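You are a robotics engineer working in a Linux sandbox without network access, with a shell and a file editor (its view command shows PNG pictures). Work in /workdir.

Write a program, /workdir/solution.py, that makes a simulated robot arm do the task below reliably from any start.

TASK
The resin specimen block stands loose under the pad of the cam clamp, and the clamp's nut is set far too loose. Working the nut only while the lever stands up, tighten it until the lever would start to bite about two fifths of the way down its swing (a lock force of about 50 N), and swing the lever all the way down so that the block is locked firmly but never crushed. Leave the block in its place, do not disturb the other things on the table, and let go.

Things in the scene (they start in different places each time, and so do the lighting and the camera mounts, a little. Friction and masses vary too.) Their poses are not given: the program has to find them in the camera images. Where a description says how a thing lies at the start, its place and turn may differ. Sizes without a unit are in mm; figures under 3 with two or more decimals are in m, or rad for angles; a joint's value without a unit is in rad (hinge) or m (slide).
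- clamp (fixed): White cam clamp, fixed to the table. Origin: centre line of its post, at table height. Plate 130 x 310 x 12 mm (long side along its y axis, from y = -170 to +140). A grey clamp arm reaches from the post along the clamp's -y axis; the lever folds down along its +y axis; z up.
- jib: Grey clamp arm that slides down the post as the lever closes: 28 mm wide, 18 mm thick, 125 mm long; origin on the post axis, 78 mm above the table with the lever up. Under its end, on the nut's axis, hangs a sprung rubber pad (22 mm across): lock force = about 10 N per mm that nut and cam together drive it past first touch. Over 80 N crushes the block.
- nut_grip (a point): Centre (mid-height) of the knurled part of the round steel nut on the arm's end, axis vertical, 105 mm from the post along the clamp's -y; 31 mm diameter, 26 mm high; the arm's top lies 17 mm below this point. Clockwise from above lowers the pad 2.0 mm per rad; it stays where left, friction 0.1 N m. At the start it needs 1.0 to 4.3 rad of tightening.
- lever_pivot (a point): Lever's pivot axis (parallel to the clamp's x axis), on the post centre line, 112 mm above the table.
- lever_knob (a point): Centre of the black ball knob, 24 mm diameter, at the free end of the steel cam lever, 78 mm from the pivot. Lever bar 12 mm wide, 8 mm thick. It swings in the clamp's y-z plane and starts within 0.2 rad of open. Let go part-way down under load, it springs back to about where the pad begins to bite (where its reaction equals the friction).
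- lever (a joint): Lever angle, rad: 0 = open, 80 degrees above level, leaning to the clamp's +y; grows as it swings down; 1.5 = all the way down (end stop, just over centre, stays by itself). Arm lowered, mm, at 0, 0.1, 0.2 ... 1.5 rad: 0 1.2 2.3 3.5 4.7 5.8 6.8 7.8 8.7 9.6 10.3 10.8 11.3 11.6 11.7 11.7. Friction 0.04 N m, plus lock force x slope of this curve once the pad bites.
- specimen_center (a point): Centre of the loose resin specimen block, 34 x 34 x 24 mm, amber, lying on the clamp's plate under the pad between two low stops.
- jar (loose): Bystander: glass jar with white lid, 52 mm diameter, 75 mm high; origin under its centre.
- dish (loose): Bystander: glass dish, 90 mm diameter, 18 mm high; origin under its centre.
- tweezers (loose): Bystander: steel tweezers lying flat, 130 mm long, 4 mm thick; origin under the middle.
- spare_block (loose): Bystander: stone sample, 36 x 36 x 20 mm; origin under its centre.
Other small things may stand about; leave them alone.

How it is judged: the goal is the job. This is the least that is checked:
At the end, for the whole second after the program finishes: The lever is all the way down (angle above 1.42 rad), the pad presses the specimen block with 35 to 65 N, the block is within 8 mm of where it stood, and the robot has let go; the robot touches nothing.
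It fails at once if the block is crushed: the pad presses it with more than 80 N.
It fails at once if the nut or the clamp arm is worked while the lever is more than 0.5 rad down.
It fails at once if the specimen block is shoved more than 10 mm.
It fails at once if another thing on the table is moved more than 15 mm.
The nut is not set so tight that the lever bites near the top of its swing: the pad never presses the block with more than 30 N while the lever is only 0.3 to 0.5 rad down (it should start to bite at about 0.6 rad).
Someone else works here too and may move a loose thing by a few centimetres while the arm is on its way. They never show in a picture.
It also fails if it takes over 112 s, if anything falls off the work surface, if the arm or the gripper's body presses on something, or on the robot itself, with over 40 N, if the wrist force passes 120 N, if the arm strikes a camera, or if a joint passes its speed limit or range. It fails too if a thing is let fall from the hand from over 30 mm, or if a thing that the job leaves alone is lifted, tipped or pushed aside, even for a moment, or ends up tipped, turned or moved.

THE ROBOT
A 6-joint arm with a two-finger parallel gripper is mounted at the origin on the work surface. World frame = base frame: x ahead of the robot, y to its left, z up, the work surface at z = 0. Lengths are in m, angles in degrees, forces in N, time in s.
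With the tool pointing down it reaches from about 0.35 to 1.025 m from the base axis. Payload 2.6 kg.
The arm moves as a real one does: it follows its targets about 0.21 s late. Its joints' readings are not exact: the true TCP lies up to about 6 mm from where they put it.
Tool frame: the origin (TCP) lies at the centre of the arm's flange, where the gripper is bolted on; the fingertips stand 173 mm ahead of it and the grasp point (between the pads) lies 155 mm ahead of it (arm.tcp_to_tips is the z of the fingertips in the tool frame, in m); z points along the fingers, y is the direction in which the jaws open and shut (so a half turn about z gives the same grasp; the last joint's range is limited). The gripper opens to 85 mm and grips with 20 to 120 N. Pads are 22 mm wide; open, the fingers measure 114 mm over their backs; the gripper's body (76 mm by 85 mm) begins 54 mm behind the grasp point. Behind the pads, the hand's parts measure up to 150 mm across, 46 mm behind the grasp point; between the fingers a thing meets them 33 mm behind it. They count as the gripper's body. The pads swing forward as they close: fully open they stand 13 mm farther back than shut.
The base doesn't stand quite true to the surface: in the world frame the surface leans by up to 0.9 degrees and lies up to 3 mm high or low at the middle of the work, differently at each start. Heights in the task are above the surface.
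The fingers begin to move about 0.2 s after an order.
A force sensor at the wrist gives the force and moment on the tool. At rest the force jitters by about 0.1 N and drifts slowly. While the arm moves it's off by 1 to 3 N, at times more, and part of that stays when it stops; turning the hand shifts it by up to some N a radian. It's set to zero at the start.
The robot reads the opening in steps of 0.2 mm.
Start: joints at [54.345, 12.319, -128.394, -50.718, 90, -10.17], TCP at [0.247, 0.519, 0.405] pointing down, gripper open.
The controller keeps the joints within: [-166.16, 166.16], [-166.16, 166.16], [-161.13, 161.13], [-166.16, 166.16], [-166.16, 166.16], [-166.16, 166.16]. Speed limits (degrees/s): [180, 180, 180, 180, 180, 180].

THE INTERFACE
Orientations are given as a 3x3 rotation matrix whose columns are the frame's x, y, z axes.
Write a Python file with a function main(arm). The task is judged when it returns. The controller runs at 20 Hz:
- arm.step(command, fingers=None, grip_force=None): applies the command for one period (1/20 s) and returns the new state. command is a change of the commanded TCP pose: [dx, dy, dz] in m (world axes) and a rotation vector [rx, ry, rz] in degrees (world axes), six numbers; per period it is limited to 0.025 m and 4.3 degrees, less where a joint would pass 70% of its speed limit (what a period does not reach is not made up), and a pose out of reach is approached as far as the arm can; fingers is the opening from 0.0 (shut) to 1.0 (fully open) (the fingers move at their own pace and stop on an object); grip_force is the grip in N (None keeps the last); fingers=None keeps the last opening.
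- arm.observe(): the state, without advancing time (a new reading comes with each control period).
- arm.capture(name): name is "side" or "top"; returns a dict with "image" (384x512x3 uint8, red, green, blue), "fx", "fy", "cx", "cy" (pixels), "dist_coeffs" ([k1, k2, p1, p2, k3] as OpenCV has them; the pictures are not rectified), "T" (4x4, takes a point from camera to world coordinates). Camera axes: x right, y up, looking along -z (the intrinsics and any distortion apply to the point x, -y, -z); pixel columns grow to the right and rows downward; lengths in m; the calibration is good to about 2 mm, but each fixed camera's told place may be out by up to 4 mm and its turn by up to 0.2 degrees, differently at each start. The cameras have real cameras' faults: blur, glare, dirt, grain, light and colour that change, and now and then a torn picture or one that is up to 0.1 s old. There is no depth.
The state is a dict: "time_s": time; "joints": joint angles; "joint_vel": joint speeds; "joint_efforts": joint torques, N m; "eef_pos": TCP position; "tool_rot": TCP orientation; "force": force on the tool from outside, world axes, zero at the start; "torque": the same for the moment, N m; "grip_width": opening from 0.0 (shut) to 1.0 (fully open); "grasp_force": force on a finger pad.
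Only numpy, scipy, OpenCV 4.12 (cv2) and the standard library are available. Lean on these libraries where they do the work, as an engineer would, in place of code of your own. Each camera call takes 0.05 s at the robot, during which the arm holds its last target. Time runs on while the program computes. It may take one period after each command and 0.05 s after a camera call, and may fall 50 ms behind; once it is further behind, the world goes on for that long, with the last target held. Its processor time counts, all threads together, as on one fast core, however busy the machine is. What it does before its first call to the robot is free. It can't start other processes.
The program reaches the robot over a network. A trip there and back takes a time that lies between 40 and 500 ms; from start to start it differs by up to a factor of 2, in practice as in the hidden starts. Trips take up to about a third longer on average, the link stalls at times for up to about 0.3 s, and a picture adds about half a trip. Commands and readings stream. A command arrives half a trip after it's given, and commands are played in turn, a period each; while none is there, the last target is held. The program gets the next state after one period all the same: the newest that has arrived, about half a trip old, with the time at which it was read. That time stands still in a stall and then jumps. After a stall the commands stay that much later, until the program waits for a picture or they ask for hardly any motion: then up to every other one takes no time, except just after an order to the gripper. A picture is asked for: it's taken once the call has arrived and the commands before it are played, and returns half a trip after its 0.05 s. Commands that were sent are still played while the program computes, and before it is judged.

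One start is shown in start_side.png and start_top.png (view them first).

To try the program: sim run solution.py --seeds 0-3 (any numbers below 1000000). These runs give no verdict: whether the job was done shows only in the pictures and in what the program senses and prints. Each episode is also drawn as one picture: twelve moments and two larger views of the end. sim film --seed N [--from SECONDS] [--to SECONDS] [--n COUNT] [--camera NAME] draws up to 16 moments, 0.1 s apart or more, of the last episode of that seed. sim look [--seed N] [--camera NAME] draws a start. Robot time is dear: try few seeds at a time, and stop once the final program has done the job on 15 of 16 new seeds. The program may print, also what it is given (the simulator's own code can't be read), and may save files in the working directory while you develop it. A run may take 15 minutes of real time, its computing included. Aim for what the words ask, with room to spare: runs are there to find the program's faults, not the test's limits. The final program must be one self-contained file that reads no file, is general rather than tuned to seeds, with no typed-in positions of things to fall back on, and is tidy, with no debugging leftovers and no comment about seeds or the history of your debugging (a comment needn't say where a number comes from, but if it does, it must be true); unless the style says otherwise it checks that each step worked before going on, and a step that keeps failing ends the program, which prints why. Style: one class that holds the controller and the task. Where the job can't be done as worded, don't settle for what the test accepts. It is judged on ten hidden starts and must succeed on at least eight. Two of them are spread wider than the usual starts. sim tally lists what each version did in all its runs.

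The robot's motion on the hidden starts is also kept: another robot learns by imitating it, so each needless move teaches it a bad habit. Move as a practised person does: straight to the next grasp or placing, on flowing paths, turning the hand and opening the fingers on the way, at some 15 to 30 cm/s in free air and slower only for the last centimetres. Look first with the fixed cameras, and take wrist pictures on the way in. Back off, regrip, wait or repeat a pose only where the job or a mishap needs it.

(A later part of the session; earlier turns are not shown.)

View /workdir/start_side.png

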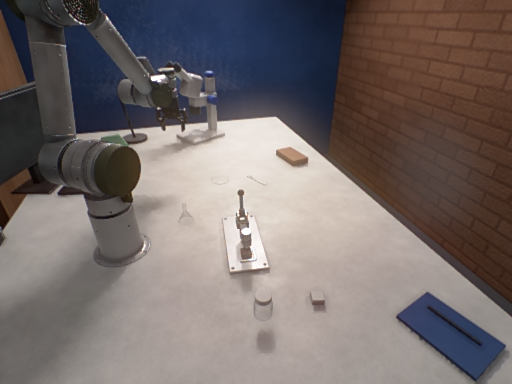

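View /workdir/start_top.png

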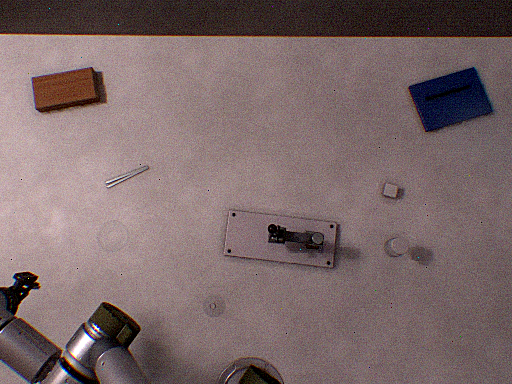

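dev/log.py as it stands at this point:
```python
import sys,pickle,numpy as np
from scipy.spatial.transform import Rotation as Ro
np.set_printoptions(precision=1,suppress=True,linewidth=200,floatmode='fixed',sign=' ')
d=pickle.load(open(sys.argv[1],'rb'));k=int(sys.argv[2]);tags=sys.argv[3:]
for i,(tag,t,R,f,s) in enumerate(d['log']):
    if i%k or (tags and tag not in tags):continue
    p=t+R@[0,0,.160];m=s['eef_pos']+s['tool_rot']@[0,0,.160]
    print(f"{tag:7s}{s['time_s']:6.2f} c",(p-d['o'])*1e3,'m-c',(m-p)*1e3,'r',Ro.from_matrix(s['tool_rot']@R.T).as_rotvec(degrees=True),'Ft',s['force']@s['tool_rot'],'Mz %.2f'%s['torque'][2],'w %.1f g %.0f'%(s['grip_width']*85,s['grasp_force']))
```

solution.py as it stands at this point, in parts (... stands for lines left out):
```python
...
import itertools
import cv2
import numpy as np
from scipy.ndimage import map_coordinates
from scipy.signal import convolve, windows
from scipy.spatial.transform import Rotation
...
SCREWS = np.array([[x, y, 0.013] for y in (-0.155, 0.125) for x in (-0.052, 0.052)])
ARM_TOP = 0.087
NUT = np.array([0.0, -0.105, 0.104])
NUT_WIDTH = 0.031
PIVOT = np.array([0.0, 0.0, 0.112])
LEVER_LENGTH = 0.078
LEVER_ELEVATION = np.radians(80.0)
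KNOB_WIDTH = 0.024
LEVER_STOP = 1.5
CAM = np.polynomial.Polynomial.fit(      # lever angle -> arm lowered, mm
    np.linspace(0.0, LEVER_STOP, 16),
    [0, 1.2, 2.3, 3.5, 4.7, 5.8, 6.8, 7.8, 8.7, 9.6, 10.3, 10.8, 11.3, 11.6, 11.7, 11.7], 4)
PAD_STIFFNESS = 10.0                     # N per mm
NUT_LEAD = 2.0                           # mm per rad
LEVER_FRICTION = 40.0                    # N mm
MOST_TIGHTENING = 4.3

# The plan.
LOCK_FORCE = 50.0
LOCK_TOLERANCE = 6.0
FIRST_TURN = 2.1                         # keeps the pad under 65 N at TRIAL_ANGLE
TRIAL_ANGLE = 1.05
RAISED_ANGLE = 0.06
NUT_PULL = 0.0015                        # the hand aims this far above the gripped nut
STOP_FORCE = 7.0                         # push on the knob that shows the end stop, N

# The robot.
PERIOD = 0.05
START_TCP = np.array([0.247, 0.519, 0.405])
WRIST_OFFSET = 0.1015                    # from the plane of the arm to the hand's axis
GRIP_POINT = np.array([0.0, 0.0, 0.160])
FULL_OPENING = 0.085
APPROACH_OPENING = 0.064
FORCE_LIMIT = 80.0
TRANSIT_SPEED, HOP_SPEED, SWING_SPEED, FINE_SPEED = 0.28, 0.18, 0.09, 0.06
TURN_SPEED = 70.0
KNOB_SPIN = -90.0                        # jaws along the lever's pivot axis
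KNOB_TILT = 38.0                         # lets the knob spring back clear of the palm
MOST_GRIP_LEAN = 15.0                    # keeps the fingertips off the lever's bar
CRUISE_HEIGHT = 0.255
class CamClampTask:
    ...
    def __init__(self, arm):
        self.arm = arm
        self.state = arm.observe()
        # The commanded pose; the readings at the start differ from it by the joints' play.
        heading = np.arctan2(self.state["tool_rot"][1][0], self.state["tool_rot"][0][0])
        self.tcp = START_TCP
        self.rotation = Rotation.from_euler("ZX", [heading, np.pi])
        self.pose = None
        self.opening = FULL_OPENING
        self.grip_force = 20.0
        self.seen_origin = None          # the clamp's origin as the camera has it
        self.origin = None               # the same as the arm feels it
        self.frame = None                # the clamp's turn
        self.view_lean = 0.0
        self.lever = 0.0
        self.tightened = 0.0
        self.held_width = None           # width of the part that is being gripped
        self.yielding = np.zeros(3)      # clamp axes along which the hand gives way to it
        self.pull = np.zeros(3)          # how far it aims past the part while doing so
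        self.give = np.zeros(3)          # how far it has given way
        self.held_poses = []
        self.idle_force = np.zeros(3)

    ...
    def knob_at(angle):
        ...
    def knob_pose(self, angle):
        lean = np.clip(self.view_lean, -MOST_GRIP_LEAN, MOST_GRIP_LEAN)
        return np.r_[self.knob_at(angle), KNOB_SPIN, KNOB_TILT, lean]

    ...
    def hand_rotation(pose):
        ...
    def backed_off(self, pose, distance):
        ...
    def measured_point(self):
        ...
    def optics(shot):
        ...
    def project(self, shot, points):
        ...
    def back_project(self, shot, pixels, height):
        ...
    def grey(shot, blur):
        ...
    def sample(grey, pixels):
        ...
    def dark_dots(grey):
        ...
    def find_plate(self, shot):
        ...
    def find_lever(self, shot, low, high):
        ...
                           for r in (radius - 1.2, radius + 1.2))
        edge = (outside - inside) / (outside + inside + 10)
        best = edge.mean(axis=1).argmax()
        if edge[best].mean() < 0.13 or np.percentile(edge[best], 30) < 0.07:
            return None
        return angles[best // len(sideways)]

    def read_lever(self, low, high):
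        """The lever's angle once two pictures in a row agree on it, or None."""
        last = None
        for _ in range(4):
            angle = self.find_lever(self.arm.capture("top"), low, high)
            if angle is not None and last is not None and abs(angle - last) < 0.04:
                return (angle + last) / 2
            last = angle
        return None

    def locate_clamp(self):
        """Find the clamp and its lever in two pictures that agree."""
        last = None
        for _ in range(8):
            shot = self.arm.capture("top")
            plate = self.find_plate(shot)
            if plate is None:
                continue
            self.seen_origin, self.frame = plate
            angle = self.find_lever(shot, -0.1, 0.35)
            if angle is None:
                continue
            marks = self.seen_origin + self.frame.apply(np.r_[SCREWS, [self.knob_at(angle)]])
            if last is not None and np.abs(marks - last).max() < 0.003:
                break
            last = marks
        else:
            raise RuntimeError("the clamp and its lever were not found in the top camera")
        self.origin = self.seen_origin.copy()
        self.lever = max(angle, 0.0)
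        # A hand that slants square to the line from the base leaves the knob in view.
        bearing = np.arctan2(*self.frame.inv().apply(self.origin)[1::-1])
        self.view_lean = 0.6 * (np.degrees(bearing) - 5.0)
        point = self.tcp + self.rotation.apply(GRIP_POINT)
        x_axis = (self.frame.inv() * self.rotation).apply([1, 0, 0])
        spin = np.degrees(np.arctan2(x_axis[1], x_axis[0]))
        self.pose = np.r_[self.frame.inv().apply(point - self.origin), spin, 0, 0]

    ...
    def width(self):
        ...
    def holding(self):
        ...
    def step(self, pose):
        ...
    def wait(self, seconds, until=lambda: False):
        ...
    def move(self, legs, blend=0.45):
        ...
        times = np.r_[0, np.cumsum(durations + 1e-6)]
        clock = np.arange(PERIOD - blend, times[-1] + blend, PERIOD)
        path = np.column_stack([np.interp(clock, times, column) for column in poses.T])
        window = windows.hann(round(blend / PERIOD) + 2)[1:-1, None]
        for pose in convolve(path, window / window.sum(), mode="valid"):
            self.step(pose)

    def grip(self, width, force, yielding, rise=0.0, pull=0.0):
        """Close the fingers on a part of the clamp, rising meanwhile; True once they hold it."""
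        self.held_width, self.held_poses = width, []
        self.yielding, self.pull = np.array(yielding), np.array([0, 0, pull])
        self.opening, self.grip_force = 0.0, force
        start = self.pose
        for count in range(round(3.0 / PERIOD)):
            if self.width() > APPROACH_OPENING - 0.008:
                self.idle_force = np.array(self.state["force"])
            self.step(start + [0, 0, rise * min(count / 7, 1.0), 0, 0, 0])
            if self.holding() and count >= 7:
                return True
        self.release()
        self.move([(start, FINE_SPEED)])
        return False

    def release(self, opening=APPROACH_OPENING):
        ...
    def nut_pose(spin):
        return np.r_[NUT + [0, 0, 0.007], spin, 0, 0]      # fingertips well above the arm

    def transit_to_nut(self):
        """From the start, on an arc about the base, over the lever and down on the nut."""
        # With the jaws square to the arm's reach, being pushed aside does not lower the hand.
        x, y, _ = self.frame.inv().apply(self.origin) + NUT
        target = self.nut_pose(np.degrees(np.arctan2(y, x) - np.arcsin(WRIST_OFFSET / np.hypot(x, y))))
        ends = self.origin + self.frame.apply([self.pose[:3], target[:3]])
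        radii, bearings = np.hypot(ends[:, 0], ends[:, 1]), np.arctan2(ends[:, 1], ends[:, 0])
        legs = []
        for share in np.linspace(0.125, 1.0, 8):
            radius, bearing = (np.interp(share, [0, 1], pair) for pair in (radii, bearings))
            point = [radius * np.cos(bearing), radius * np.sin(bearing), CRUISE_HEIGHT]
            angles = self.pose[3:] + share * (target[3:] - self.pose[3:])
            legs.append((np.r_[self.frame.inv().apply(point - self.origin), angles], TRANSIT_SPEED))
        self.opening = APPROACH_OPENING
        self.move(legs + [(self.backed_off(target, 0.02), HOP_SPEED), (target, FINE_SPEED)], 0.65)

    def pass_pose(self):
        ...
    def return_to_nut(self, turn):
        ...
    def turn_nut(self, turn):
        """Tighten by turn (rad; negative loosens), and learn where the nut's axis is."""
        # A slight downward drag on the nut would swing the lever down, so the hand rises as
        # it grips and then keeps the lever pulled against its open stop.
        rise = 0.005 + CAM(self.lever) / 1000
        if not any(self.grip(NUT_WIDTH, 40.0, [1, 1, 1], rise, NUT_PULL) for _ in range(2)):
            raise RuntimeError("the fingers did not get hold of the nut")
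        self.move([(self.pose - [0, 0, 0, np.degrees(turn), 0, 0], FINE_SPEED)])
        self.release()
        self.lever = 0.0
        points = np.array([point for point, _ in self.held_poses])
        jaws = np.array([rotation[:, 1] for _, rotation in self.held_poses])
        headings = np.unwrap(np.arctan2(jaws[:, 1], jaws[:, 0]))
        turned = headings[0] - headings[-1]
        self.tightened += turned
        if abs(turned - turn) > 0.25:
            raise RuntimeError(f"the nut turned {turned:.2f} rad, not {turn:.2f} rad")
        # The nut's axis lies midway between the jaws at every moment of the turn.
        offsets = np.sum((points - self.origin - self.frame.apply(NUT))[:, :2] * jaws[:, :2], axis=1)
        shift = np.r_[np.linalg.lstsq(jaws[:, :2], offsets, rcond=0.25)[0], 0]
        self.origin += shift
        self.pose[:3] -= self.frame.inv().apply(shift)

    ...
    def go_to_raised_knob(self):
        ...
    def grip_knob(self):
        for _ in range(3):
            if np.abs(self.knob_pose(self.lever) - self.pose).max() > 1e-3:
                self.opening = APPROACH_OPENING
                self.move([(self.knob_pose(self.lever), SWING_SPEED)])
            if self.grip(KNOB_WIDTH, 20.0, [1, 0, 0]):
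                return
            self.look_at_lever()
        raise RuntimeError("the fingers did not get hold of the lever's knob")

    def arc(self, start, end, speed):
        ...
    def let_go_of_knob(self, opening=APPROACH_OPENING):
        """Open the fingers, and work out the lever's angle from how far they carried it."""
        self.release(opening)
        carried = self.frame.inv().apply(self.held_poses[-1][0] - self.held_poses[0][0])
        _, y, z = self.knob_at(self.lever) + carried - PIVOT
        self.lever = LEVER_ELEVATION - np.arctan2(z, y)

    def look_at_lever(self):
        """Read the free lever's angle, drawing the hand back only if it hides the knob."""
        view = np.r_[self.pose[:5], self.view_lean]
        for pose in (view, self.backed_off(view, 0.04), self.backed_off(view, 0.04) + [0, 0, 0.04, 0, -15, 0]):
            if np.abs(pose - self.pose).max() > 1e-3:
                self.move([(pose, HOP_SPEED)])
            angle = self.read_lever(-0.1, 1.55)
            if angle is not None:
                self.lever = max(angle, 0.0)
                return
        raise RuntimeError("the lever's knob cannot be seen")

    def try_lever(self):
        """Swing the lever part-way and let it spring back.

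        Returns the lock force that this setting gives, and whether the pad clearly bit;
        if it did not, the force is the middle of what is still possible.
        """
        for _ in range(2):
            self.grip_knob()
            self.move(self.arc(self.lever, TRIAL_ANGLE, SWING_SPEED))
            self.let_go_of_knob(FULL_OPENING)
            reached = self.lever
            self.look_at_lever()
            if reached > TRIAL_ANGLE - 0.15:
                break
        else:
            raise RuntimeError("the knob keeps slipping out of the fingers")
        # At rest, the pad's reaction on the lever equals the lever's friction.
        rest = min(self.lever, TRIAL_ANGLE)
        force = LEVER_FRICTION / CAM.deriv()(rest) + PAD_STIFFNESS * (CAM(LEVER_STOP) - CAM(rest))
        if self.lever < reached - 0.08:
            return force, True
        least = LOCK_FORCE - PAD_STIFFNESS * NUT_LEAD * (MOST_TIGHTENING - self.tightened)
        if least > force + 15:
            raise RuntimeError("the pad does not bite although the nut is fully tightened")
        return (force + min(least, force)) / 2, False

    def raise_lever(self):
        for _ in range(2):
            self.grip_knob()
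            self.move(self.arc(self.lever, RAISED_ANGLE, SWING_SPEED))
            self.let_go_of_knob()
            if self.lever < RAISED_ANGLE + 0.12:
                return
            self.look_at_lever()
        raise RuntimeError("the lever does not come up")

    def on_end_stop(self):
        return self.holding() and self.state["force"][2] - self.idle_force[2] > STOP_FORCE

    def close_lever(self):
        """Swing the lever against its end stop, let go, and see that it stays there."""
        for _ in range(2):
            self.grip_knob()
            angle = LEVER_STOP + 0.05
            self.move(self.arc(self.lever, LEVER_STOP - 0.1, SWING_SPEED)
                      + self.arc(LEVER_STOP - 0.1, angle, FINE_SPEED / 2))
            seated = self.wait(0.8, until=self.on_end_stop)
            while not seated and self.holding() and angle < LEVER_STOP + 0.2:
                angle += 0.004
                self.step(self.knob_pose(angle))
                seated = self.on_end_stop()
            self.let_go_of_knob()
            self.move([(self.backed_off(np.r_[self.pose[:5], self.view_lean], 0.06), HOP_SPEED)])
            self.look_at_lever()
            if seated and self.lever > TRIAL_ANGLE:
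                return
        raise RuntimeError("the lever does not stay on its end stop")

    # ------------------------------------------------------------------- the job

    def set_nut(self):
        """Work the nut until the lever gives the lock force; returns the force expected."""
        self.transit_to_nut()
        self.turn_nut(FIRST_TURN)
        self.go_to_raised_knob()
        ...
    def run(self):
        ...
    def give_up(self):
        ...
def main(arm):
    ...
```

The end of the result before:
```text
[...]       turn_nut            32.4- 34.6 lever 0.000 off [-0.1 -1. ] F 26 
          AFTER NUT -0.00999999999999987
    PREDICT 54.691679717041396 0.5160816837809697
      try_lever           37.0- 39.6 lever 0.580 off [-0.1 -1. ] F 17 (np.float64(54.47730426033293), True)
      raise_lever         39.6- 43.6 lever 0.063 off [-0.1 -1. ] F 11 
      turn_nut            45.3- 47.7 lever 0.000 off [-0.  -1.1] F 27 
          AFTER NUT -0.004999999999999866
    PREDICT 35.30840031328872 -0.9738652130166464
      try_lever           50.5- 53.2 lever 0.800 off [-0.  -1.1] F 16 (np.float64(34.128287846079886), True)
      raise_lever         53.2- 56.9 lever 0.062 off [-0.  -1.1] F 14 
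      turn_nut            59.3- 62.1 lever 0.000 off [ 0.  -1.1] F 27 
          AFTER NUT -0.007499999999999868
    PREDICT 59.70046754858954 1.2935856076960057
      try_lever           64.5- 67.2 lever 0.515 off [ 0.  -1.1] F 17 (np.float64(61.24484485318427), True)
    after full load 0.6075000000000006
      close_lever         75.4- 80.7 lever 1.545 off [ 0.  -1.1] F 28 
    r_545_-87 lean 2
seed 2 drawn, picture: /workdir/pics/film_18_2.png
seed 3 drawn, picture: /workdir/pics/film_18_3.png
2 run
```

```bash
cd /workdir; python3 dev/log.py data/r_416_-111.pkl 2 | awk '$2>5.3 && $2<9 || $2>20.4 && $2<22 || $2>76'; python3 dev/log.py data/r_545_-87.pkl 2 | awk '$2>5.5 && $2<7.5 || $2>77'
```

```text
turn_nu  5.39 c [ -22.1 -102.7  112.8] m-c [ 1.6 -1.8  1.9] r [-0.2 -0.2 -0.1] Ft [-2.0  2.5  1.0] Mz -0.03 w 63.9 g 0
turn_nu  5.49 c [ -22.1 -102.7  114.5] m-c [ 1.1 -1.3 -1.8] r [-0.1 -0.1 -0.1] Ft [-1.8  2.4  0.8] Mz -0.03 w 63.9 g 0
turn_nu  5.60 c [ -22.1 -102.7  116.3] m-c [ 0.7 -0.9 -4.5] r [-0.1 -0.1 -0.1] Ft [-1.8  2.4  0.8] Mz -0.03 w 63.9 g 0
turn_nu  5.69 c [ -22.1 -102.7  117.2] m-c [ 0.7 -0.8 -5.3] r [-0.1 -0.1 -0.1] Ft [-1.6  2.3  0.4] Mz -0.03 w 57.0 g 0
turn_nu  5.79 c [ -22.1 -102.7  117.2] m-c [ 0.4 -0.7 -5.2] r [-0.0 -0.0 -0.1] Ft [-1.6  2.5  1.1] Mz -0.01 w 42.1 g 0
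turn_nu  5.89 c [ -22.3 -103.1  116.6] m-c [-2.1 -3.1 -3.1] r [-0.5  0.5 -0.2] Ft [  0.2  17.4   3.2] Mz -0.03 w 29.2 g 45
turn_nu  6.00 c [ -23.0 -104.2  116.1] m-c [-1.4 -1.9 -1.2] r [-0.6  0.5 -0.1] Ft [  4.3  17.7   8.9] Mz -0.06 w 29.2 g 45
turn_nu  6.09 c [ -23.5 -104.8  116.3] m-c [-0.9 -1.2 -1.1] r [-0.5  0.6  0.9] Ft [  7.3  17.2  13.5] Mz -0.03 w 29.2 g 44
turn_nu  6.19 c [ -23.9 -105.3  116.5] m-c [-0.6 -0.8 -1.2] r [-0.5  0.6  4.4] Ft [  8.3  17.1  14.3] Mz -0.02 w 29.2 g 44
turn_nu  6.29 c [ -24.1 -105.5  116.6] m-c [-0.4 -0.6 -1.3] r [-0.4  0.6 10.3] Ft [  7.5  14.7  14.0] Mz -0.01 w 29.2 g 44
turn_nu  6.39 c [ -24.3 -105.7  116.6] m-c [-0.3 -0.4 -1.4] r [-0.3  0.5 16.8] Ft [  6.6  11.5  13.6] Mz 0.09 w 29.2 g 44
turn_nu  6.48 c [ -24.4 -105.9  116.7] m-c [-0.2 -0.3 -1.5] r [-0.2  0.5 22.1] Ft [  5.9   8.5  12.5] Mz 0.08 w 29.2 g 45
turn_nu  6.58 c [ -24.5 -106.0  116.7] m-c [-0.1 -0.2 -1.5] r [-0.2  0.4 25.4] Ft [  6.2   6.4  12.7] Mz 0.10 w 29.2 g 45
turn_nu  6.69 c [ -24.5 -106.1  116.7] m-c [ 0.1 -0.0 -1.5] r [-0.1  0.4 26.5] Ft [  5.8   4.4  12.8] Mz 0.09 w 29.2 g 45
turn_nu  6.80 c [ -24.4 -106.0  116.7] m-c [ 0.2  0.1 -1.5] r [-0.1  0.3 26.6] Ft [  6.0   1.5  12.7] Mz 0.09 w 29.2 g 45
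turn_nu  6.90 c [ -24.3 -106.0  116.7] m-c [ 0.3  0.1 -1.5] r [-0.0  0.2 26.9] Ft [  6.2   0.6  12.9] Mz 0.11 w 29.2 g 44
turn_nu  6.99 c [ -24.2 -106.0  116.7] m-c [ 0.3  0.2 -1.5] r [  0.0   0.2  27.5] Ft [ 6.9 -1.3 13.7] Mz 0.11 w 29.2 g 44
turn_nu  7.09 c [ -24.1 -105.9  116.7] m-c [ 0.4  0.2 -1.5] r [  0.0   0.1  27.6] Ft [ 6.7 -3.6 15.1] Mz 0.14 w 29.2 g 44
turn_nu  7.19 c [ -23.9 -105.8  116.7] m-c [ 0.4  0.1 -1.4] r [  0.0   0.1  27.6] Ft [ 6.7 -6.3 16.4] Mz 0.11 w 29.2 g 44
turn_nu  7.29 c [ -23.8 -105.8  116.7] m-c [ 0.5  0.1 -1.4] r [  0.0   0.1  27.6] Ft [ 6.8 -8.4 17.5] Mz 0.12 w 29.2 g 44
turn_nu  7.38 c [ -23.6 -105.7  116.8] m-c [ 0.4  0.1 -1.4] r [  0.0   0.0  28.2] Ft [  5.8 -10.9  19.6] Mz 0.13 w 29.2 g 44
turn_nu  7.49 c [ -23.4 -105.7  116.8] m-c [ 0.5 -0.0 -1.4] r [ 0.0 -0.0 27.6] Ft [  4.5 -14.3  21.3] Mz 0.12 w 29.2 g 44
turn_nu  7.58 c [ -23.2 -105.7  116.9] m-c [ 0.4 -0.0 -1.4] r [ 0.0 -0.0 28.1] Ft [  3.0 -17.0  22.6] Mz 0.14 w 29.2 g 44
turn_nu  7.69 c [ -23.0 -105.8  116.9] m-c [ 0.4 -0.1 -1.4] r [ 0.0 -0.1 27.5] Ft [  0.9 -19.3  25.4] Mz 0.14 w 29.2 g 44
turn_nu  7.79 c [ -22.9 -105.8  117.0] m-c [ 0.4 -0.2 -1.4] r [ 0.0 -0.1 26.6] Ft [ -2.0 -21.3  27.2] Mz 0.15 w 29.2 g 44
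turn_nu  7.89 c [ -22.7 -105.9  117.0] m-c [ 0.4 -0.2 -1.4] r [ 0.0 -0.1 23.6] Ft [ -4.4 -24.1  29.1] Mz 0.14 w 29.2 g 44
turn_nu  8.00 c [ -22.6 -106.0  117.1] m-c [ 0.3 -0.3 -1.4] r [ 0.0 -0.1 17.6] Ft [ -9.1 -25.9  29.5] Mz 0.15 w 29.2 g 44
turn_nu  8.09 c [ -22.4 -106.1  117.1] m-c [ 0.3 -0.3 -1.4] r [ 0.0 -0.1 11.7] Ft [-11.5 -24.4  28.7] Mz 0.15 w 29.2 g 44
turn_nu  8.19 c [ -22.4 -106.1  117.1] m-c [ 0.4 -0.5 -1.5] r [ 0.0 -0.1  6.4] Ft [-14.0 -23.7  29.0] Mz 0.16 w 29.2 g 44
turn_nu  8.30 c [ -22.4 -106.1  117.1] m-c [ 0.5 -0.6 -1.4] r [ 0.0 -0.0  2.7] Ft [-14.9 -22.2  29.2] Mz 0.14 w 29.2 g 44
turn_nu  8.39 c [ -22.4 -106.1  117.1] m-c [ 0.5 -0.7 -1.4] r [ 0.0 -0.0  1.2] Ft [-15.7 -22.1  29.9] Mz 0.14 w 29.2 g 44
turn_nu  8.50 c [ -22.4 -106.1  117.1] m-c [ 0.4 -0.7 -1.5] r [ 0.0  0.0  0.4] Ft [-12.9 -14.0  19.2] Mz 0.15 w 30.6 g 10
turn_nu  8.59 c [ -22.4 -106.1  117.1] m-c [-0.5  0.7 -1.6] r [ 0.1  0.1  0.2] Ft [-1.0  2.9  1.8] Mz 0.04 w 43.6 g 0
turn_nu 20.43 c [ -23.4 -107.2  111.0] m-c [-1.1 -0.1 15.5] r [-0.6  0.3 -2.1] Ft [-1.9  2.0  0.4] Mz -0.01 w 63.9 g 0
turn_nu 20.52 c [ -23.4 -107.2  112.7] m-c [-0.7 -0.6  8.7] r [-0.4  0.2 -1.0] Ft [-2.0  1.9  1.0] Mz -0.02 w 63.9 g 0
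turn_nu 20.62 c [ -23.4 -107.2  114.4] m-c [-0.3 -0.4  1.8] r [-0.2  0.1 -0.4] Ft [-1.7  1.4  1.0] Mz -0.02 w 63.9 g 0
turn_nu 20.72 c [ -23.4 -107.2  116.1] m-c [-0.0 -0.2 -3.2] r [-0.1  0.1 -0.2] Ft [-1.6  1.4  1.0] Mz -0.02 w 63.9 g 0
turn_nu 20.82 c [ -23.4 -107.2  117.0] m-c [ 0.1 -0.1 -5.4] r [-0.0  0.1 -0.1] Ft [-2.1  1.7  0.8] Mz -0.02 w 63.9 g 0
turn_nu 20.92 c [ -23.4 -107.2  117.0] m-c [ 0.4 -0.1 -5.2] r [-0.0  0.0 -0.0] Ft [-1.5  1.7  0.5] Mz -0.03 w 53.4 g 0
turn_nu 21.02 c [ -23.4 -107.2  117.0] m-c [ 0.4 -0.2 -4.6] r [-0.0  0.0 -0.0] Ft [-1.6  1.4  0.7] Mz -0.02 w 37.2 g 0
turn_nu 21.12 c [ -23.4 -107.3  116.6] m-c [ 0.0 -0.4 -2.7] r [-0.0  0.1 -0.0] Ft [ 4.5  8.2  9.4] Mz 0.05 w 29.2 g 45
turn_nu 21.22 c [ -23.4 -107.5  116.3] m-c [ 0.1 -0.3 -0.9] r [-0.1  0.1  0.4] Ft [ 2.0  7.1  7.8] Mz 0.06 w 29.2 g 45
turn_nu 21.32 c [ -23.4 -107.6  116.5] m-c [-0.1 -0.1 -0.9] r [-0.1  0.1  2.5] Ft [  6.6   9.5  15.1] Mz 0.03 w 29.2 g 45
turn_nu 21.43 c [ -23.4 -107.6  116.7] m-c [-0.1 -0.1 -1.1] r [-0.0  0.1  7.4] Ft [  7.4   9.9  15.9] Mz 0.06 w 29.2 g 45
turn_nu 21.52 c [ -23.4 -107.6  116.9] m-c [-0.0 -0.1 -1.3] r [-0.0  0.1 14.0] Ft [  7.5   9.7  16.1] Mz 0.05 w 29.2 g 45
turn_nu 21.61 c [ -23.4 -107.7  116.9] m-c [-0.0 -0.0 -1.4] r [-0.0  0.1 20.5] Ft [  7.5   9.0  16.0] Mz 0.08 w 29.2 g 45
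turn_nu 21.72 c [ -23.4 -107.7  117.0] m-c [-0.0 -0.0 -1.4] r [-0.0  0.1 24.9] Ft [  7.7   8.7  15.0] Mz 0.08 w 29.2 g 45
turn_nu 21.82 c [ -23.4 -107.7  117.0] m-c [-0.0 -0.0 -1.4] r [  0.0   0.1  27.5] Ft [  9.0   7.6  15.6] Mz 0.08 w 29.2 g 45
turn_nu 21.92 c [ -23.4 -107.7  117.0] m-c [-0.0 -0.0 -1.5] r [  0.0   0.1  28.7] Ft [  9.7   6.5  14.0] Mz 0.07 w 29.2 g 45
close_l 76.74 c [  14.0   61.7  149.2] m-c [ 0.3  0.2 -0.4] r [ 0.0 -0.0 -0.0] Ft [-1.2  3.5  0.4] Mz 0.01 w 84.9 g 0
close_l 76.83 c [  13.8   60.9  150.3] m-c [ 0.6  1.0 -1.5] r [ 0.0 -0.0 -0.0] Ft [-1.1  3.7  0.5] Mz -0.01 w 84.9 g 0
close_l 76.94 c [  13.1   58.3  153.9] m-c [ 1.3  3.6 -5.0] r [ 0.0 -0.0 -0.0] Ft [-1.3  3.4  0.4] Mz -0.01 w 84.9 g 0
close_l 77.03 c [  11.9   54.0  159.7] m-c [  2.5   7.8 -10.8] r [ 0.0 -0.0 -0.0] Ft [-1.2  3.5  0.5] Mz 0.01 w 84.4 g 0
close_l 77.13 c [  10.8   50.1  164.9] m-c [  3.5  11.2 -15.6] r [ 0.0  0.0 -0.0] Ft [-1.2  3.6  0.7] Mz -0.01 w 71.8 g 0
close_l 77.23 c [  10.2   48.1  167.6] m-c [  4.3  11.8 -16.1] r [ 0.0 -0.0  0.0] Ft [-1.3  3.3  0.9] Mz 0.03 w 64.1 g 0
close_l 77.34 c [  10.1   47.7  168.3] m-c [  5.0   9.0 -11.6] r [-0.0 -0.2  0.0] Ft [-1.6  3.4  0.5] Mz 0.01 w 63.9 g 0
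close_l 77.43 c [  10.1   47.7  168.3] m-c [ 4.8  5.6 -6.5] r [-0.0 -0.3 -0.0] Ft [-1.0  2.7  0.1] Mz 0.03 w 63.9 g 0
close_l 77.53 c [  10.1   47.7  168.3] m-c [ 2.8  2.8 -2.9] r [-0.0 -0.2 -0.0] Ft [-1.1  3.3  0.1] Mz 0.00 w 63.9 g 0
close_l 77.63 c [  10.1   47.7  168.3] m-c [ 1.7  1.1 -1.0] r [-0.0 -0.2 -0.0] Ft [-1.3  3.4  0.1] Mz 0.00 w 63.9 g 0
close_l 77.73 c [  10.1   47.7  168.3] m-c [ 1.0  0.4 -0.4] r [-0.0 -0.1 -0.0] Ft [-0.9  3.4  0.3] Mz 0.02 w 63.9 g 0
close_l 77.84 c [  10.1   47.7  168.3] m-c [ 0.7  0.2 -0.4] r [-0.0 -0.0 -0.0] Ft [-1.3  3.5  0.4] Mz 0.01 w 55.8 g 0
close_l 77.93 c [  10.1   47.7  168.3] m-c [ 0.5  0.1 -0.4] r [-0.0 -0.0 -0.0] Ft [-1.3  3.4  0.3] Mz 0.01 w 42.1 g 0
close_l 78.03 c [  10.1   47.7  168.3] m-c [ 0.5  0.1 -0.3] r [-0.0  0.0 -0.0] Ft [-1.3  3.4  0.6] Mz 0.01 w 28.4 g 0
close_l 78.13 c [  10.3   47.6  168.3] m-c [ 0.6 -0.1  0.1] r [-0.1 -0.0  0.0] Ft [-0.5  0.1  2.5] Mz 0.43 w 22.3 g 23
close_l 78.23 c [  10.6   47.9  167.9] m-c [ 0.3 -0.4  0.5] r [-0.1 -0.0  0.0] Ft [-1.2  0.1  1.2] Mz 0.43 w 22.3 g 23
close_l 78.33 c [  11.1   49.7  165.9] m-c [-0.2 -2.2  2.5] r [-0.1 -0.0  0.0] Ft [-1.2  0.6  0.7] Mz 0.33 w 22.3 g 23
close_l 78.43 c [  12.0   53.5  161.1] m-c [-1.1 -6.0  7.3] r [-0.1 -0.0  0.0] Ft [-0.9  0.7  0.6] Mz 0.33 w 22.3 g 23
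close_l 78.53 c [  13.1   58.3  154.2] m-c [ -2.2 -10.8  14.2] r [-0.1 -0.0  0.0] Ft [-1.0  0.4  1.1] Mz 0.35 w 22.3 g 23
close_l 78.63 c [  14.1   62.7  146.4] m-c [ -3.2 -15.2  22.0] r [-0.1 -0.0  0.0] Ft [-0.6  0.8  1.0] Mz 0.34 w 22.3 g 23
close_l 78.73 c [  14.9   66.1  138.2] m-c [ -3.6 -16.9  28.2] r [-0.1 -0.1 -0.0] Ft [-0.5  0.0 -9.3] Mz 0.40 w 22.3 g 24
close_l 78.83 c [  15.4   68.5  129.6] m-c [ -3.2 -15.4  31.9] r [-0.2 -0.1  0.0] Ft [ -1.7   3.1 -16.8] Mz -0.03 w 22.3 g 25
close_l 78.93 c [  15.8   70.1  121.1] m-c [ -2.6 -12.4  33.7] r [-0.2 -0.1  0.1] Ft [ -1.6   2.3 -15.8] Mz 0.05 w 22.3 g 25
close_l 79.04 c [  15.9   70.7  114.0] m-c [-1.8 -8.8 32.5] r [-0.1 -0.0  0.1] Ft [ -2.7   1.7 -13.9] Mz 0.15 w 22.3 g 25
close_l 79.14 c [  16.0   70.8  109.1] m-c [-1.2 -5.7 29.0] r [-0.1  0.0  0.1] Ft [ -3.7   0.3 -11.4] Mz 0.29 w 22.3 g 25
close_l 79.23 c [  16.0   70.7  105.8] m-c [-0.7 -3.5 24.4] r [-0.1  0.1  0.1] Ft [ -4.7  -0.8 -10.4] Mz 0.37 w 22.3 g 25
close_l 79.33 c [  15.9   70.4  103.0] m-c [-0.4 -1.9 19.0] r [-0.1  0.1  0.1] Ft [-4.0 -0.7 -7.6] Mz 0.40 w 22.3 g 24
close_l 79.43 c [  15.9   70.2  101.0] m-c [-0.2 -1.2 14.2] r [-0.1  0.2  0.0] Ft [-3.7 -0.4 -5.3] Mz 0.34 w 22.3 g 24
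close_l 79.53 c [  15.9   70.1  100.2] m-c [-0.2 -1.1 10.0] r [-0.2  0.2  0.0] Ft [-3.0  1.3 -3.7] Mz 0.22 w 22.3 g 24
close_l 79.63 c [  15.9   70.0  100.1] m-c [-0.1 -1.3  6.3] r [-0.2  0.2 -0.0] Ft [-1.2  3.6 -0.9] Mz -0.08 w 22.3 g 24
let_go_ 79.72 c [  15.9   70.0  100.1] m-c [ 0.2 -1.5  4.5] r [-0.3  0.1  0.0] Ft [  9.8  18.2 -16.3] Mz -1.66 w 22.3 g 25
let_go_ 79.83 c [  15.9   70.0  100.1] m-c [ 0.5 -1.6  3.7] r [-0.5 -0.1  0.1] Ft [ 19.5  29.2 -31.6] Mz -2.91 w 22.3 g 27
let_go_ 79.93 c [  15.9   70.0  100.1] m-c [ 0.6 -1.6  3.5] r [-0.5 -0.1  0.2] Ft [ 23.7  34.2 -38.1] Mz -3.48 w 22.3 g 28
let_go_ 80.03 c [  15.9   70.0  100.1] m-c [ 0.6 -1.6  3.2] r [-0.6 -0.1  0.2] Ft [ 23.1  34.4 -38.6] Mz -3.52 w 22.3 g 28
let_go_ 80.13 c [  15.9   70.0  100.1] m-c [ 0.5 -0.7  0.4] r [-0.1  0.0 -0.0] Ft [-2.0  1.4 -0.0] Mz 0.07 w 29.3 g 0
let_go_ 80.22 c [  15.9   70.0  100.1] m-c [ 0.1  0.1 -0.0] r [-0.1  0.1  0.1] Ft [-2.2  3.2 -0.9] Mz 0.02 w 42.9 g 0
let_go_ 80.33 c [  16.0   70.1  100.2] m-c [-0.4 -0.2 -0.7] r [-0.0  0.2  0.0] Ft [-1.9  3.2  0.3] Mz 0.01 w 58.8 g 0
let_go_ 80.43 c [  16.6   71.7  102.4] m-c [-0.9 -2.1 -2.9] r [-0.0  0.2 -0.0] Ft [-1.2  2.9  0.5] Mz 0.01 w 63.9 g 0
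let_go_ 80.53 c [  18.4   77.0  109.4] m-c [-2.5 -7.4 -9.7] r [-0.0  0.1 -0.0] Ft [-0.9  2.7  0.5] Mz 0.03 w 63.9 g 0
let_go_ 80.64 c [  21.6   85.8  121.4] m-c [ -5.7 -16.1 -21.6] r [-0.0  0.1 -0.0] Ft [-1.4  3.2  0.4] Mz 0.01 w 63.9 g 0
let_go_ 80.74 c [  25.0   95.3  134.1] m-c [ -9.6 -24.7 -34.8] r [-0.0  0.1 -0.1] Ft [-1.2  3.2  0.7] Mz 0.06 w 63.9 g 0
let_go_ 80.84 c [  27.4  101.9  143.0] m-c [-13.4 -28.1 -41.8] r [ 0.0  0.6 -0.1] Ft [-0.9  3.5  0.9] Mz -0.01 w 63.9 g 0
let_go_ 80.93 c [  28.3  104.6  146.6] m-c [-11.8 -25.4 -38.0] r [-0.0  0.5 -0.1] Ft [-0.9  3.2  1.0] Mz -0.00 w 63.9 g 0
let_go_ 81.03 c [  28.5  105.0  147.2] m-c [ -8.4 -17.8 -27.4] r [-0.0  0.4 -0.1] Ft [-1.0  4.0  0.4] Mz 0.01 w 63.9 g 0
turn_nu  5.54 c [ -31.6 -100.1  114.7] m-c [ 0.8 -0.8 -2.6] r [-0.0 -0.1 -0.0] Ft [ 1.5  2.2  1.1] Mz 0.00 w 63.9 g 0
turn_nu  5.64 c [ -31.6 -100.1  116.2] m-c [ 0.6 -0.7 -4.7] r [-0.0 -0.0 -0.1] Ft [ 1.5  2.3  1.2] Mz -0.01 w 63.9 g 0
turn_nu  5.75 c [ -31.6 -100.1  116.2] m-c [ 0.6 -0.6 -4.6] r [-0.0 -0.0 -0.1] Ft [ 1.4  2.0  0.8] Mz -0.02 w 52.2 g 0
turn_nu  5.84 c [ -31.6 -100.1  116.2] m-c [ 0.6 -0.6 -4.6] r [-0.0 -0.0 -0.1] Ft [ 1.6  2.3  0.9] Mz -0.01 w 38.5 g 0
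turn_nu  5.94 c [ -31.6 -100.1  116.2] m-c [-0.1 -1.0 -3.8] r [-0.0  0.1 -0.1] Ft [ 6.5  4.4  8.5] Mz 0.05 w 29.3 g 46
turn_nu  6.03 c [ -31.6 -100.5  115.5] m-c [-0.3 -0.6 -2.4] r [ 0.0  0.2 -0.0] Ft [ 14.9   4.4  19.8] Mz 0.03 w 29.3 g 44
turn_nu  6.15 c [ -31.8 -100.7  115.2] m-c [-0.3 -0.3 -2.0] r [ 0.1  0.2  1.0] Ft [ 18.8   4.1  24.4] Mz -0.00 w 29.3 g 44
turn_nu  6.25 c [ -31.9 -100.8  115.0] m-c [-0.2 -0.2 -1.8] r [ 0.1  0.2  4.5] Ft [ 19.9   4.4  25.5] Mz -0.01 w 29.3 g 44
turn_nu  6.35 c [ -31.9 -100.9  114.9] m-c [-0.1 -0.1 -1.7] r [  0.1   0.2  10.5] Ft [ 19.9   4.0  25.7] Mz -0.02 w 29.3 g 44
turn_nu  6.45 c [ -32.0 -100.9  114.9] m-c [-0.1 -0.1 -1.6] r [  0.1   0.2  17.0] Ft [ 19.9   4.3  25.2] Mz 0.09 w 29.3 g 44
turn_nu  6.54 c [ -32.0 -100.9  114.8] m-c [-0.0 -0.0 -1.6] r [  0.1   0.2  22.6] Ft [ 19.9   3.8  25.5] Mz 0.10 w 29.3 g 44
turn_nu  6.65 c [ -32.0 -101.0  114.8] m-c [-0.0 -0.0 -1.5] r [  0.1   0.2  25.8] Ft [ 20.1   2.2  25.5] Mz 0.08 w 29.3 g 44
turn_nu  6.75 c [ -32.0 -101.0  114.8] m-c [-0.0  0.0 -1.5] r [  0.1   0.2  27.5] Ft [ 20.4   0.3  25.1] Mz 0.12 w 29.3 g 44
turn_nu  6.83 c [ -32.0 -101.0  114.8] m-c [ 0.0  0.0 -1.5] r [  0.1   0.2  29.3] Ft [20.0 -0.5 25.6] Mz 0.09 w 29.3 g 44
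turn_nu  6.95 c [ -32.0 -101.0  114.8] m-c [ 0.0  0.0 -1.5] r [  0.1   0.2  28.5] Ft [19.8 -3.3 25.9] Mz 0.11 w 29.3 g 44
turn_nu  7.05 c [ -32.0 -100.9  114.8] m-c [ 0.0  0.0 -1.5] r [  0.1   0.2  28.6] Ft [19.8 -5.9 25.6] Mz 0.11 w 29.3 g 44
turn_nu  7.14 c [ -32.0 -100.9  114.8] m-c [ 0.0  0.0 -1.5] r [  0.1   0.2  29.2] Ft [19.0 -8.0 26.7] Mz 0.10 w 29.3 g 44
turn_nu  7.25 c [ -32.0 -100.9  114.8] m-c [ 0.0 -0.0 -1.5] r [  0.1   0.2  28.6] Ft [ 18.0 -10.1  26.4] Mz 0.09 w 29.3 g 44
turn_nu  7.32 c [ -31.9 -100.9  114.8] m-c [ 0.0 -0.0 -1.5] r [  0.1   0.2  31.0] Ft [ 17.1 -10.9  26.5] Mz 0.10 w 29.3 g 44
turn_nu  7.44 c [ -31.9 -100.9  114.8] m-c [ 0.0 -0.0 -1.5] r [  0.1   0.2  29.2] Ft [ 15.3 -13.5  26.8] Mz 0.11 w 29.3 g 44
close_l 77.08 c [  16.3   51.4  167.3] m-c [ 1.5  2.3 -2.3] r [ 0.2 -0.1 -0.1] Ft [ 2.4  0.8  1.4] Mz -0.00 w 63.9 g 0
close_l 77.18 c [  16.3   51.4  167.3] m-c [ 0.8  1.0 -0.9] r [ 0.1 -0.1 -0.0] Ft [ 2.0  1.2  1.7] Mz -0.01 w 63.9 g 0
close_l 77.28 c [  16.3   51.4  167.3] m-c [ 0.5  0.5 -0.7] r [ 0.1 -0.0 -0.0] Ft [ 2.1  0.8  1.8] Mz -0.00 w 63.9 g 0
close_l 77.38 c [  16.3   51.4  167.3] m-c [ 0.4  0.3 -0.6] r [ 0.0 -0.0 -0.0] Ft [ 2.1  1.1  1.6] Mz 0.01 w 51.0 g 0
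close_l 77.48 c [  16.3   51.4  167.3] m-c [ 0.4  0.2 -0.5] r [ 0.0  0.0 -0.0] Ft [ 2.3  1.1  1.7] Mz -0.01 w 35.9 g 0
close_l 77.58 c [  16.3   51.4  167.3] m-c [ 0.3  0.4 -0.6] r [ 0.1  0.0 -0.0] Ft [ 2.3  6.1 -4.7] Mz -0.62 w 22.3 g 20
close_l 77.68 c [  16.3   51.4  167.3] m-c [ 0.2  0.4 -0.3] r [ 0.0  0.0  0.0] Ft [ 2.4  3.1 -0.2] Mz -0.25 w 22.3 g 23
close_l 77.77 c [  16.6   52.3  166.3] m-c [-0.1 -0.5  0.7] r [ 0.0  0.0  0.0] Ft [ 2.2  3.4 -0.4] Mz -0.32 w 22.3 g 23
close_l 77.88 c [  17.5   55.1  162.8] m-c [-1.0 -3.3  4.1] r [ 0.0  0.0  0.0] Ft [ 2.1  3.3 -0.5] Mz -0.28 w 22.3 g 23
close_l 77.98 c [  18.9   59.4  156.7] m-c [-2.4 -7.6 10.2] r [ 0.0  0.0  0.0] Ft [ 2.2  3.7 -0.7] Mz -0.31 w 22.3 g 23
close_l 78.08 c [  20.3   63.8  149.2] m-c [ -3.8 -12.1  17.7] r [ 0.0  0.0  0.0] Ft [ 1.9  3.5 -0.7] Mz -0.33 w 22.3 g 23
close_l 78.17 c [  21.4   67.5  141.1] m-c [ -4.9 -15.7  25.8] r [ 0.0  0.0  0.0] Ft [ 2.4  4.4 -1.3] Mz -0.36 w 22.3 g 23
close_l 78.28 c [  22.3   70.2  132.6] m-c [ -5.0 -16.0  31.3] r [-0.1 -0.0 -0.0] Ft [  2.7   2.0 -10.8] Mz -0.12 w 22.3 g 23
close_l 78.38 c [  22.9   72.0  124.0] m-c [ -4.2 -14.0  35.0] r [-0.1 -0.0  0.1] Ft [  2.1   5.6 -14.1] Mz -0.52 w 22.3 g 24
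close_l 78.48 c [  23.3   72.9  116.3] m-c [ -3.0 -10.4  35.2] r [-0.1 -0.0  0.1] Ft [  0.9   5.6 -13.8] Mz -0.45 w 22.3 g 24
close_l 78.58 c [  23.4   73.1  110.6] m-c [-2.0 -7.1 33.1] r [-0.1 -0.0  0.1] Ft [ -1.9   4.0 -13.9] Mz -0.33 w 22.3 g 24
close_l 78.67 c [  23.5   73.0  106.9] m-c [-1.1 -4.4 29.1] r [-0.1 -0.0  0.1] Ft [ -1.8   1.7 -12.7] Mz -0.07 w 22.3 g 24
close_l 78.78 c [  23.5   72.8  103.9] m-c [-0.5 -2.3 23.9] r [-0.1  0.0  0.1] Ft [ -3.2   0.2 -11.3] Mz 0.13 w 22.3 g 24
close_l 78.88 c [  23.6   72.5  101.6] m-c [-0.1 -1.1 18.7] r [-0.1  0.1  0.1] Ft [-4.6 -1.7 -8.4] Mz 0.34 w 22.3 g 24
close_l 78.97 c [  23.6   72.3  100.4] m-c [ 0.0 -0.6 13.9] r [-0.1  0.1  0.1] Ft [-5.1 -3.1 -7.2] Mz 0.48 w 22.3 g 24
close_l 79.08 c [  23.7   72.2  100.1] m-c [-0.0 -0.7  9.7] r [-0.1  0.1  0.1] Ft [-4.9 -3.2 -5.9] Mz 0.51 w 22.3 g 24
close_l 79.17 c [  23.7   72.2  100.1] m-c [-0.1 -0.9  6.3] r [-0.1  0.1  0.1] Ft [-4.4 -3.1 -4.0] Mz 0.54 w 22.3 g 24
close_l 79.28 c [  23.8   72.2  100.1] m-c [-0.1 -1.1  3.9] r [-0.2  0.1  0.1] Ft [-2.1 -1.3 -7.5] Mz 0.29 w 22.3 g 24
let_go_ 79.37 c [  23.8   72.2  100.1] m-c [ 0.1 -1.2  3.6] r [-0.3  0.0  0.1] Ft [  6.2   8.5 -16.2] Mz -0.96 w 22.3 g 24
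let_go_ 79.47 c [  23.8   72.2  100.1] m-c [ 0.2 -1.2  3.5] r [-0.3 -0.0  0.1] Ft [  9.8  12.8 -20.0] Mz -1.52 w 22.3 g 25
let_go_ 79.58 c [  23.8   72.2  100.1] m-c [ 0.3 -1.2  3.4] r [-0.3 -0.0  0.1] Ft [ 10.6  14.1 -21.1] Mz -1.68 w 22.3 g 25
let_go_ 79.67 c [  23.8   72.2  100.1] m-c [ 0.3 -1.2  3.4] r [-0.3 -0.0  0.1] Ft [ 11.4  14.3 -21.4] Mz -1.73 w 22.3 g 25
let_go_ 79.78 c [  23.8   72.2  100.1] m-c [-0.1 -1.2  2.5] r [-0.2  0.1  0.1] Ft [-0.2  1.8  0.2] Mz -0.06 w 25.8 g 0
let_go_ 79.88 c [  23.8   72.2  100.1] m-c [-0.9 -1.5  0.7] r [-0.2  0.2  0.1] Ft [ 1.9  0.8  0.8] Mz -0.01 w 41.7 g 0
let_go_ 79.97 c [  23.9   72.3  100.2] m-c [-1.1 -2.3  0.1] r [-0.2  0.3 -0.0] Ft [ 2.7  0.7  2.2] Mz 0.00 w 55.3 g 0
let_go_ 80.08 c [  24.3   73.9  102.4] m-c [-1.3 -2.9 -2.5] r [-0.1  0.2  0.0] Ft [ 1.9  1.4  1.1] Mz -0.00 w 63.9 g 0
let_go_ 80.17 c [  25.6   79.3  109.5] m-c [-2.3 -8.7 -9.7] r [-0.1  0.2 -0.1] Ft [ 2.4  1.1  1.5] Mz -0.02 w 63.9 g 0
let_go_ 80.28 c [  27.9   88.4  121.4] m-c [ -4.2 -17.4 -21.6] r [-0.1  0.1 -0.1] Ft [ 2.3  1.1  1.7] Mz 0.00 w 63.9 g 0
let_go_ 80.38 c [  30.4   98.1  134.2] m-c [ -6.1 -26.3 -34.2] r [-0.0 -0.0 -0.1] Ft [ 2.1  1.3  1.8] Mz -0.03 w 63.9 g 0
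let_go_ 80.48 c [  32.1  104.9  143.1] m-c [ -8.3 -30.4 -42.9] r [-0.0  0.3 -0.1] Ft [ 1.5  1.5  2.9] Mz -0.01 w 63.9 g 0
let_go_ 80.58 c [  32.8  107.6  146.8] m-c [ -7.7 -27.3 -39.4] r [-0.0  0.3 -0.1] Ft [ 2.1  1.1  1.8] Mz -0.00 w 63.9 g 0
let_go_ 80.68 c [  32.9  108.0  147.3] m-c [ -4.9 -19.6 -28.7] r [-0.0  0.2 -0.0] Ft [ 1.8  1.0  1.6] Mz -0.01 w 63.9 g 0
```

```bash
cd /workdir; python3 - <<'E'
s=open('solution.py').read()
def rep(a,b):
    global s
    assert s.count(a)==1,a
    s=s.replace(a,b)
def block(a,b,new):
    global s
    i=s.index(a);j=s.index(b,i);s=s[:i]+new+s[j:]
rep("RAISED_ANGLE = 0.06\nNUT_PULL = 0.0015 ","RAISED_ANGLE = 0.03\nLEAST_BITE_ANGLE = 0.25                  # no spring-back from a trial goes higher than this\nNUT_PULL = 0.0006 ")
rep("rise = 0.005 +","rise = 0.004 +")
rep("NUT + [0, 0, 0.007]","NUT + [0, 0, 0.008]")
block("    def read_lever","    def locate_clamp",'''    def looks_alike(self, angle, other):
        """Whether two lever angles are the same as far as a view from above can tell."""
        return abs(self.knob_at(angle)[1] - self.knob_at(other)[1]) < 0.0025

    def read_lever(self, low):
        """The lever's angle once two pictures agree on it, or None."""
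        angles = []
        for _ in range(4):
            angle = self.find_lever(self.arm.capture("top"), low, LEVER_STOP)
            if angle is None:
                continue
            if angles and self.looks_alike(angle, angles[-1]):
                return (angle + angles[-1]) / 2
            angles.append(angle)
        return None

''')
rep("""        self.view_lean = 0.6 * (np.degrees(bearing) - 5.0)
""","""        self.view_lean = 0.6 * (np.degrees(bearing) - 5.0)
        self.grip_lean = np.clip(self.view_lean, -MOST_GRIP_LEAN, MOST_GRIP_LEAN)
        if abs(self.view_lean - self.grip_lean) < 4.0:
            self.view_lean = self.grip_lean
""")
rep("        self.view_lean = 0.0\n","        self.grip_lean = self.view_lean = 0.0\n")
rep("""        lean = np.clip(self.view_lean, -MOST_GRIP_LEAN, MOST_GRIP_LEAN)
        return np.r_[self.knob_at(angle), KNOB_SPIN, KNOB_TILT, lean]""","""        return np.r_[self.knob_at(angle), KNOB_SPIN, KNOB_TILT, self.grip_lean]""")
rep("""                return
            self.look_at_lever()
        raise RuntimeError("the fingers did not get hold of the lever""","""                return
            self.look_at_lever(-0.1)
        raise RuntimeError("the fingers did not get hold of the lever""")
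rep("""                return
            self.look_at_lever()
        raise RuntimeError("the lever does not come up""","""                return
            self.look_at_lever(-0.1)
        raise RuntimeError("the lever does not come up""")
block("    def look_at_lever","    def raise_lever",'''    def look_at_lever(self, low=LEAST_BITE_ANGLE):
        """See where the free lever rests, drawing the hand away only if it hides the knob."""
        view = np.r_[self.pose[:5], self.view_lean]
        drawn_back = self.backed_off(view, 0.04)
        for pose in (view, drawn_back, drawn_back + [0, 0, 0.04, 0, -15, 0]):
            self.go_unless_there(pose, HOP_SPEED)
            angle = self.read_lever(low)
            if angle is not None:
                if not self.looks_alike(angle, self.lever):
                    self.lever = max(angle, 0.0)
                return
        raise RuntimeError("the lever's knob cannot be seen")

    @staticmethod
    def lock_force(rest):
        """Lock force of the setting at which the pad's reaction equals friction at this angle."""
        return LEVER_FRICTION / CAM.deriv()(rest) + PAD_STIFFNESS * (CAM(LEVER_STOP) - CAM(rest))

    def try_lever(self):
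        """Swing the lever part-way and let it spring back.

        Returns the lock force that this setting gives, and whether the pad clearly bit.
        """
        for _ in range(2):
            self.grip_knob()
            self.move(self.arc(self.lever, TRIAL_ANGLE, SWING_SPEED))
            self.let_go_of_knob(FULL_OPENING)
            reached = self.lever
            if reached > TRIAL_ANGLE - 0.15:
                break
            self.look_at_lever(-0.1)
        else:
            raise RuntimeError("the knob keeps slipping out of the fingers")
        self.look_at_lever()
        if self.lever < reached:
            return self.lock_force(self.lever), self.lever < reached - 0.13
        # No spring-back to be seen: take the middle of the settings that are still possible.
        most = self.lock_force(TRIAL_ANGLE - 0.08)
        least = LOCK_FORCE - PAD_STIFFNESS * NUT_LEAD * (MOST_TIGHTENING - self.tightened)
        if least > most + 20:
            raise RuntimeError("the pad does not bite although the nut is fully tightened")
        return (most + min(least, most)) / 2, False

''')
rep("""            if np.abs(self.knob_pose(self.lever) - self.pose).max() > 1e-3:
                self.opening = APPROACH_OPENING
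                self.move([(self.knob_pose(self.lever), SWING_SPEED)])
""","""            self.opening = APPROACH_OPENING
            self.go_unless_there(self.knob_pose(self.lever), SWING_SPEED)
""")
rep("    def grip(self",'''    def go_unless_there(self, pose, speed):
        if np.abs(pose - self.pose).max() > 0.002:
            self.move([(pose, speed)])

    def grip(self''')
block("    def on_end_stop","    # ------------------------------------------------------------------- the job",'''    def on_end_stop(self):
        point = self.frame.inv().apply(self.measured_point() - self.origin)
        return (self.holding() and point[2] < self.knob_at(LEVER_STOP - 0.08)[2]
                and self.state["force"][2] - self.idle_force[2] > STOP_FORCE)

    def close_lever(self):
        """Swing the lever against its end stop, let go, and see that it stays there."""
        for _ in range(2):
            self.grip_knob()
            self.move(self.arc(self.lever, LEVER_STOP - 0.08, SWING_SPEED)
                      + self.arc(LEVER_STOP - 0.08, LEVER_STOP, FINE_SPEED / 2))
            seated, angle = self.wait(0.5, until=self.on_end_stop), LEVER_STOP
            while not seated and self.holding() and angle < LEVER_STOP + 0.15:
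                angle += 0.002
                self.step(self.knob_pose(angle))
                seated = self.on_end_stop()
            self.let_go_of_knob()
            self.move([(self.backed_off(np.r_[self.pose[:5], self.view_lean], 0.06), HOP_SPEED)])
            self.look_at_lever()
            if seated and self.lever > 0.95:      # short of centre it would have sprung back
                return
        raise RuntimeError("the lever does not stay on its end stop")

''')
open('solution.py','w').write(s)
E
echo 'def JOB(d): d.run()' > dev/job_run.py; cat solution.py dev/harness.py dev/job_run.py > dev/run.py; sim run dev/run.py --seeds 100,168,152,11 2>&1 | tail -80
```

```text
seed 100: ran (49.34 s)
  peaks (forces smoothed over 0.04 s; joint_speed as a share of its limit): {'wrist_N': 37.94, 'joint_speed': 0.39}
  printed:
      locate_clamp         0.0-  0.0 lever 0.060 off [0. 0.] F 0 
      turn_nut             4.4-  7.8 lever 0.000 off [1.2 3.9] F 38 
      let_go_of_knob      11.5- 12.1 lever 1.054 off [1.2 3.9] F 13 
      try_lever            9.4- 12.6 lever 0.693 off [1.2 3.9] F 14 (np.float64(43.51310386821665), np.True_)
    Nut at 2.09 rad: lever rests at 0.69 rad, lock force about 44 N.
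      let_go_of_knob      15.8- 16.3 lever 0.041 off [1.2 3.9] F 8 
      raise_lever         12.6- 16.3 lever 0.041 off [1.2 3.9] F 9 
      turn_nut            18.0- 19.9 lever 0.000 off [1.5 4. ] F 25 
      let_go_of_knob      25.6- 26.1 lever 1.531 off [1.5 4. ] F 22 
    Stopped: the fingers did not get hold of the lever's knob.
    r_494_42 lean 22
seed 168: ran (16.73 s)
  peaks (forces smoothed over 0.04 s; joint_speed as a share of its limit): {'wrist_N': 101.73, 'joint_speed': 0.39}
  printed:
      locate_clamp         0.0-  0.0 lever 0.075 off [0. 0.] F 0 
      turn_nut             5.3-  8.7 lever 0.000 off [-1.4 -4.3] F 55 
    Stopped: the hand ran into something.
    r_423_-109 lean -29
seed 152: ran (10.77 s)
  peaks (forces smoothed over 0.04 s; joint_speed as a share of its limit): {'wrist_N': 99.15, 'joint_speed': 0.4}
  printed:
      locate_clamp         0.0-  0.0 lever 0.120 off [0. 0.] F 0 
    Stopped: the hand ran into something.
    r_472_-154 lean -9
seed 11: ran (10.93 s)
  peaks (forces smoothed over 0.04 s; joint_speed as a share of its limit): {'wrist_N': 89.51, 'joint_speed': 0.39}
  printed:
      locate_clamp         0.0-  0.0 lever 0.120 off [0. 0.] F 0 
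    Stopped: the hand ran into something.
    r_592_-71 lean 22
seed 11 drawn, picture: /workdir/pics/film_22_11.png
seed 100 drawn, picture: /workdir/pics/film_22_100.png
seed 152 drawn, picture: /workdir/pics/film_22_152.png
seed 168 drawn, picture: /workdir/pics/film_22_168.png
4 run
```

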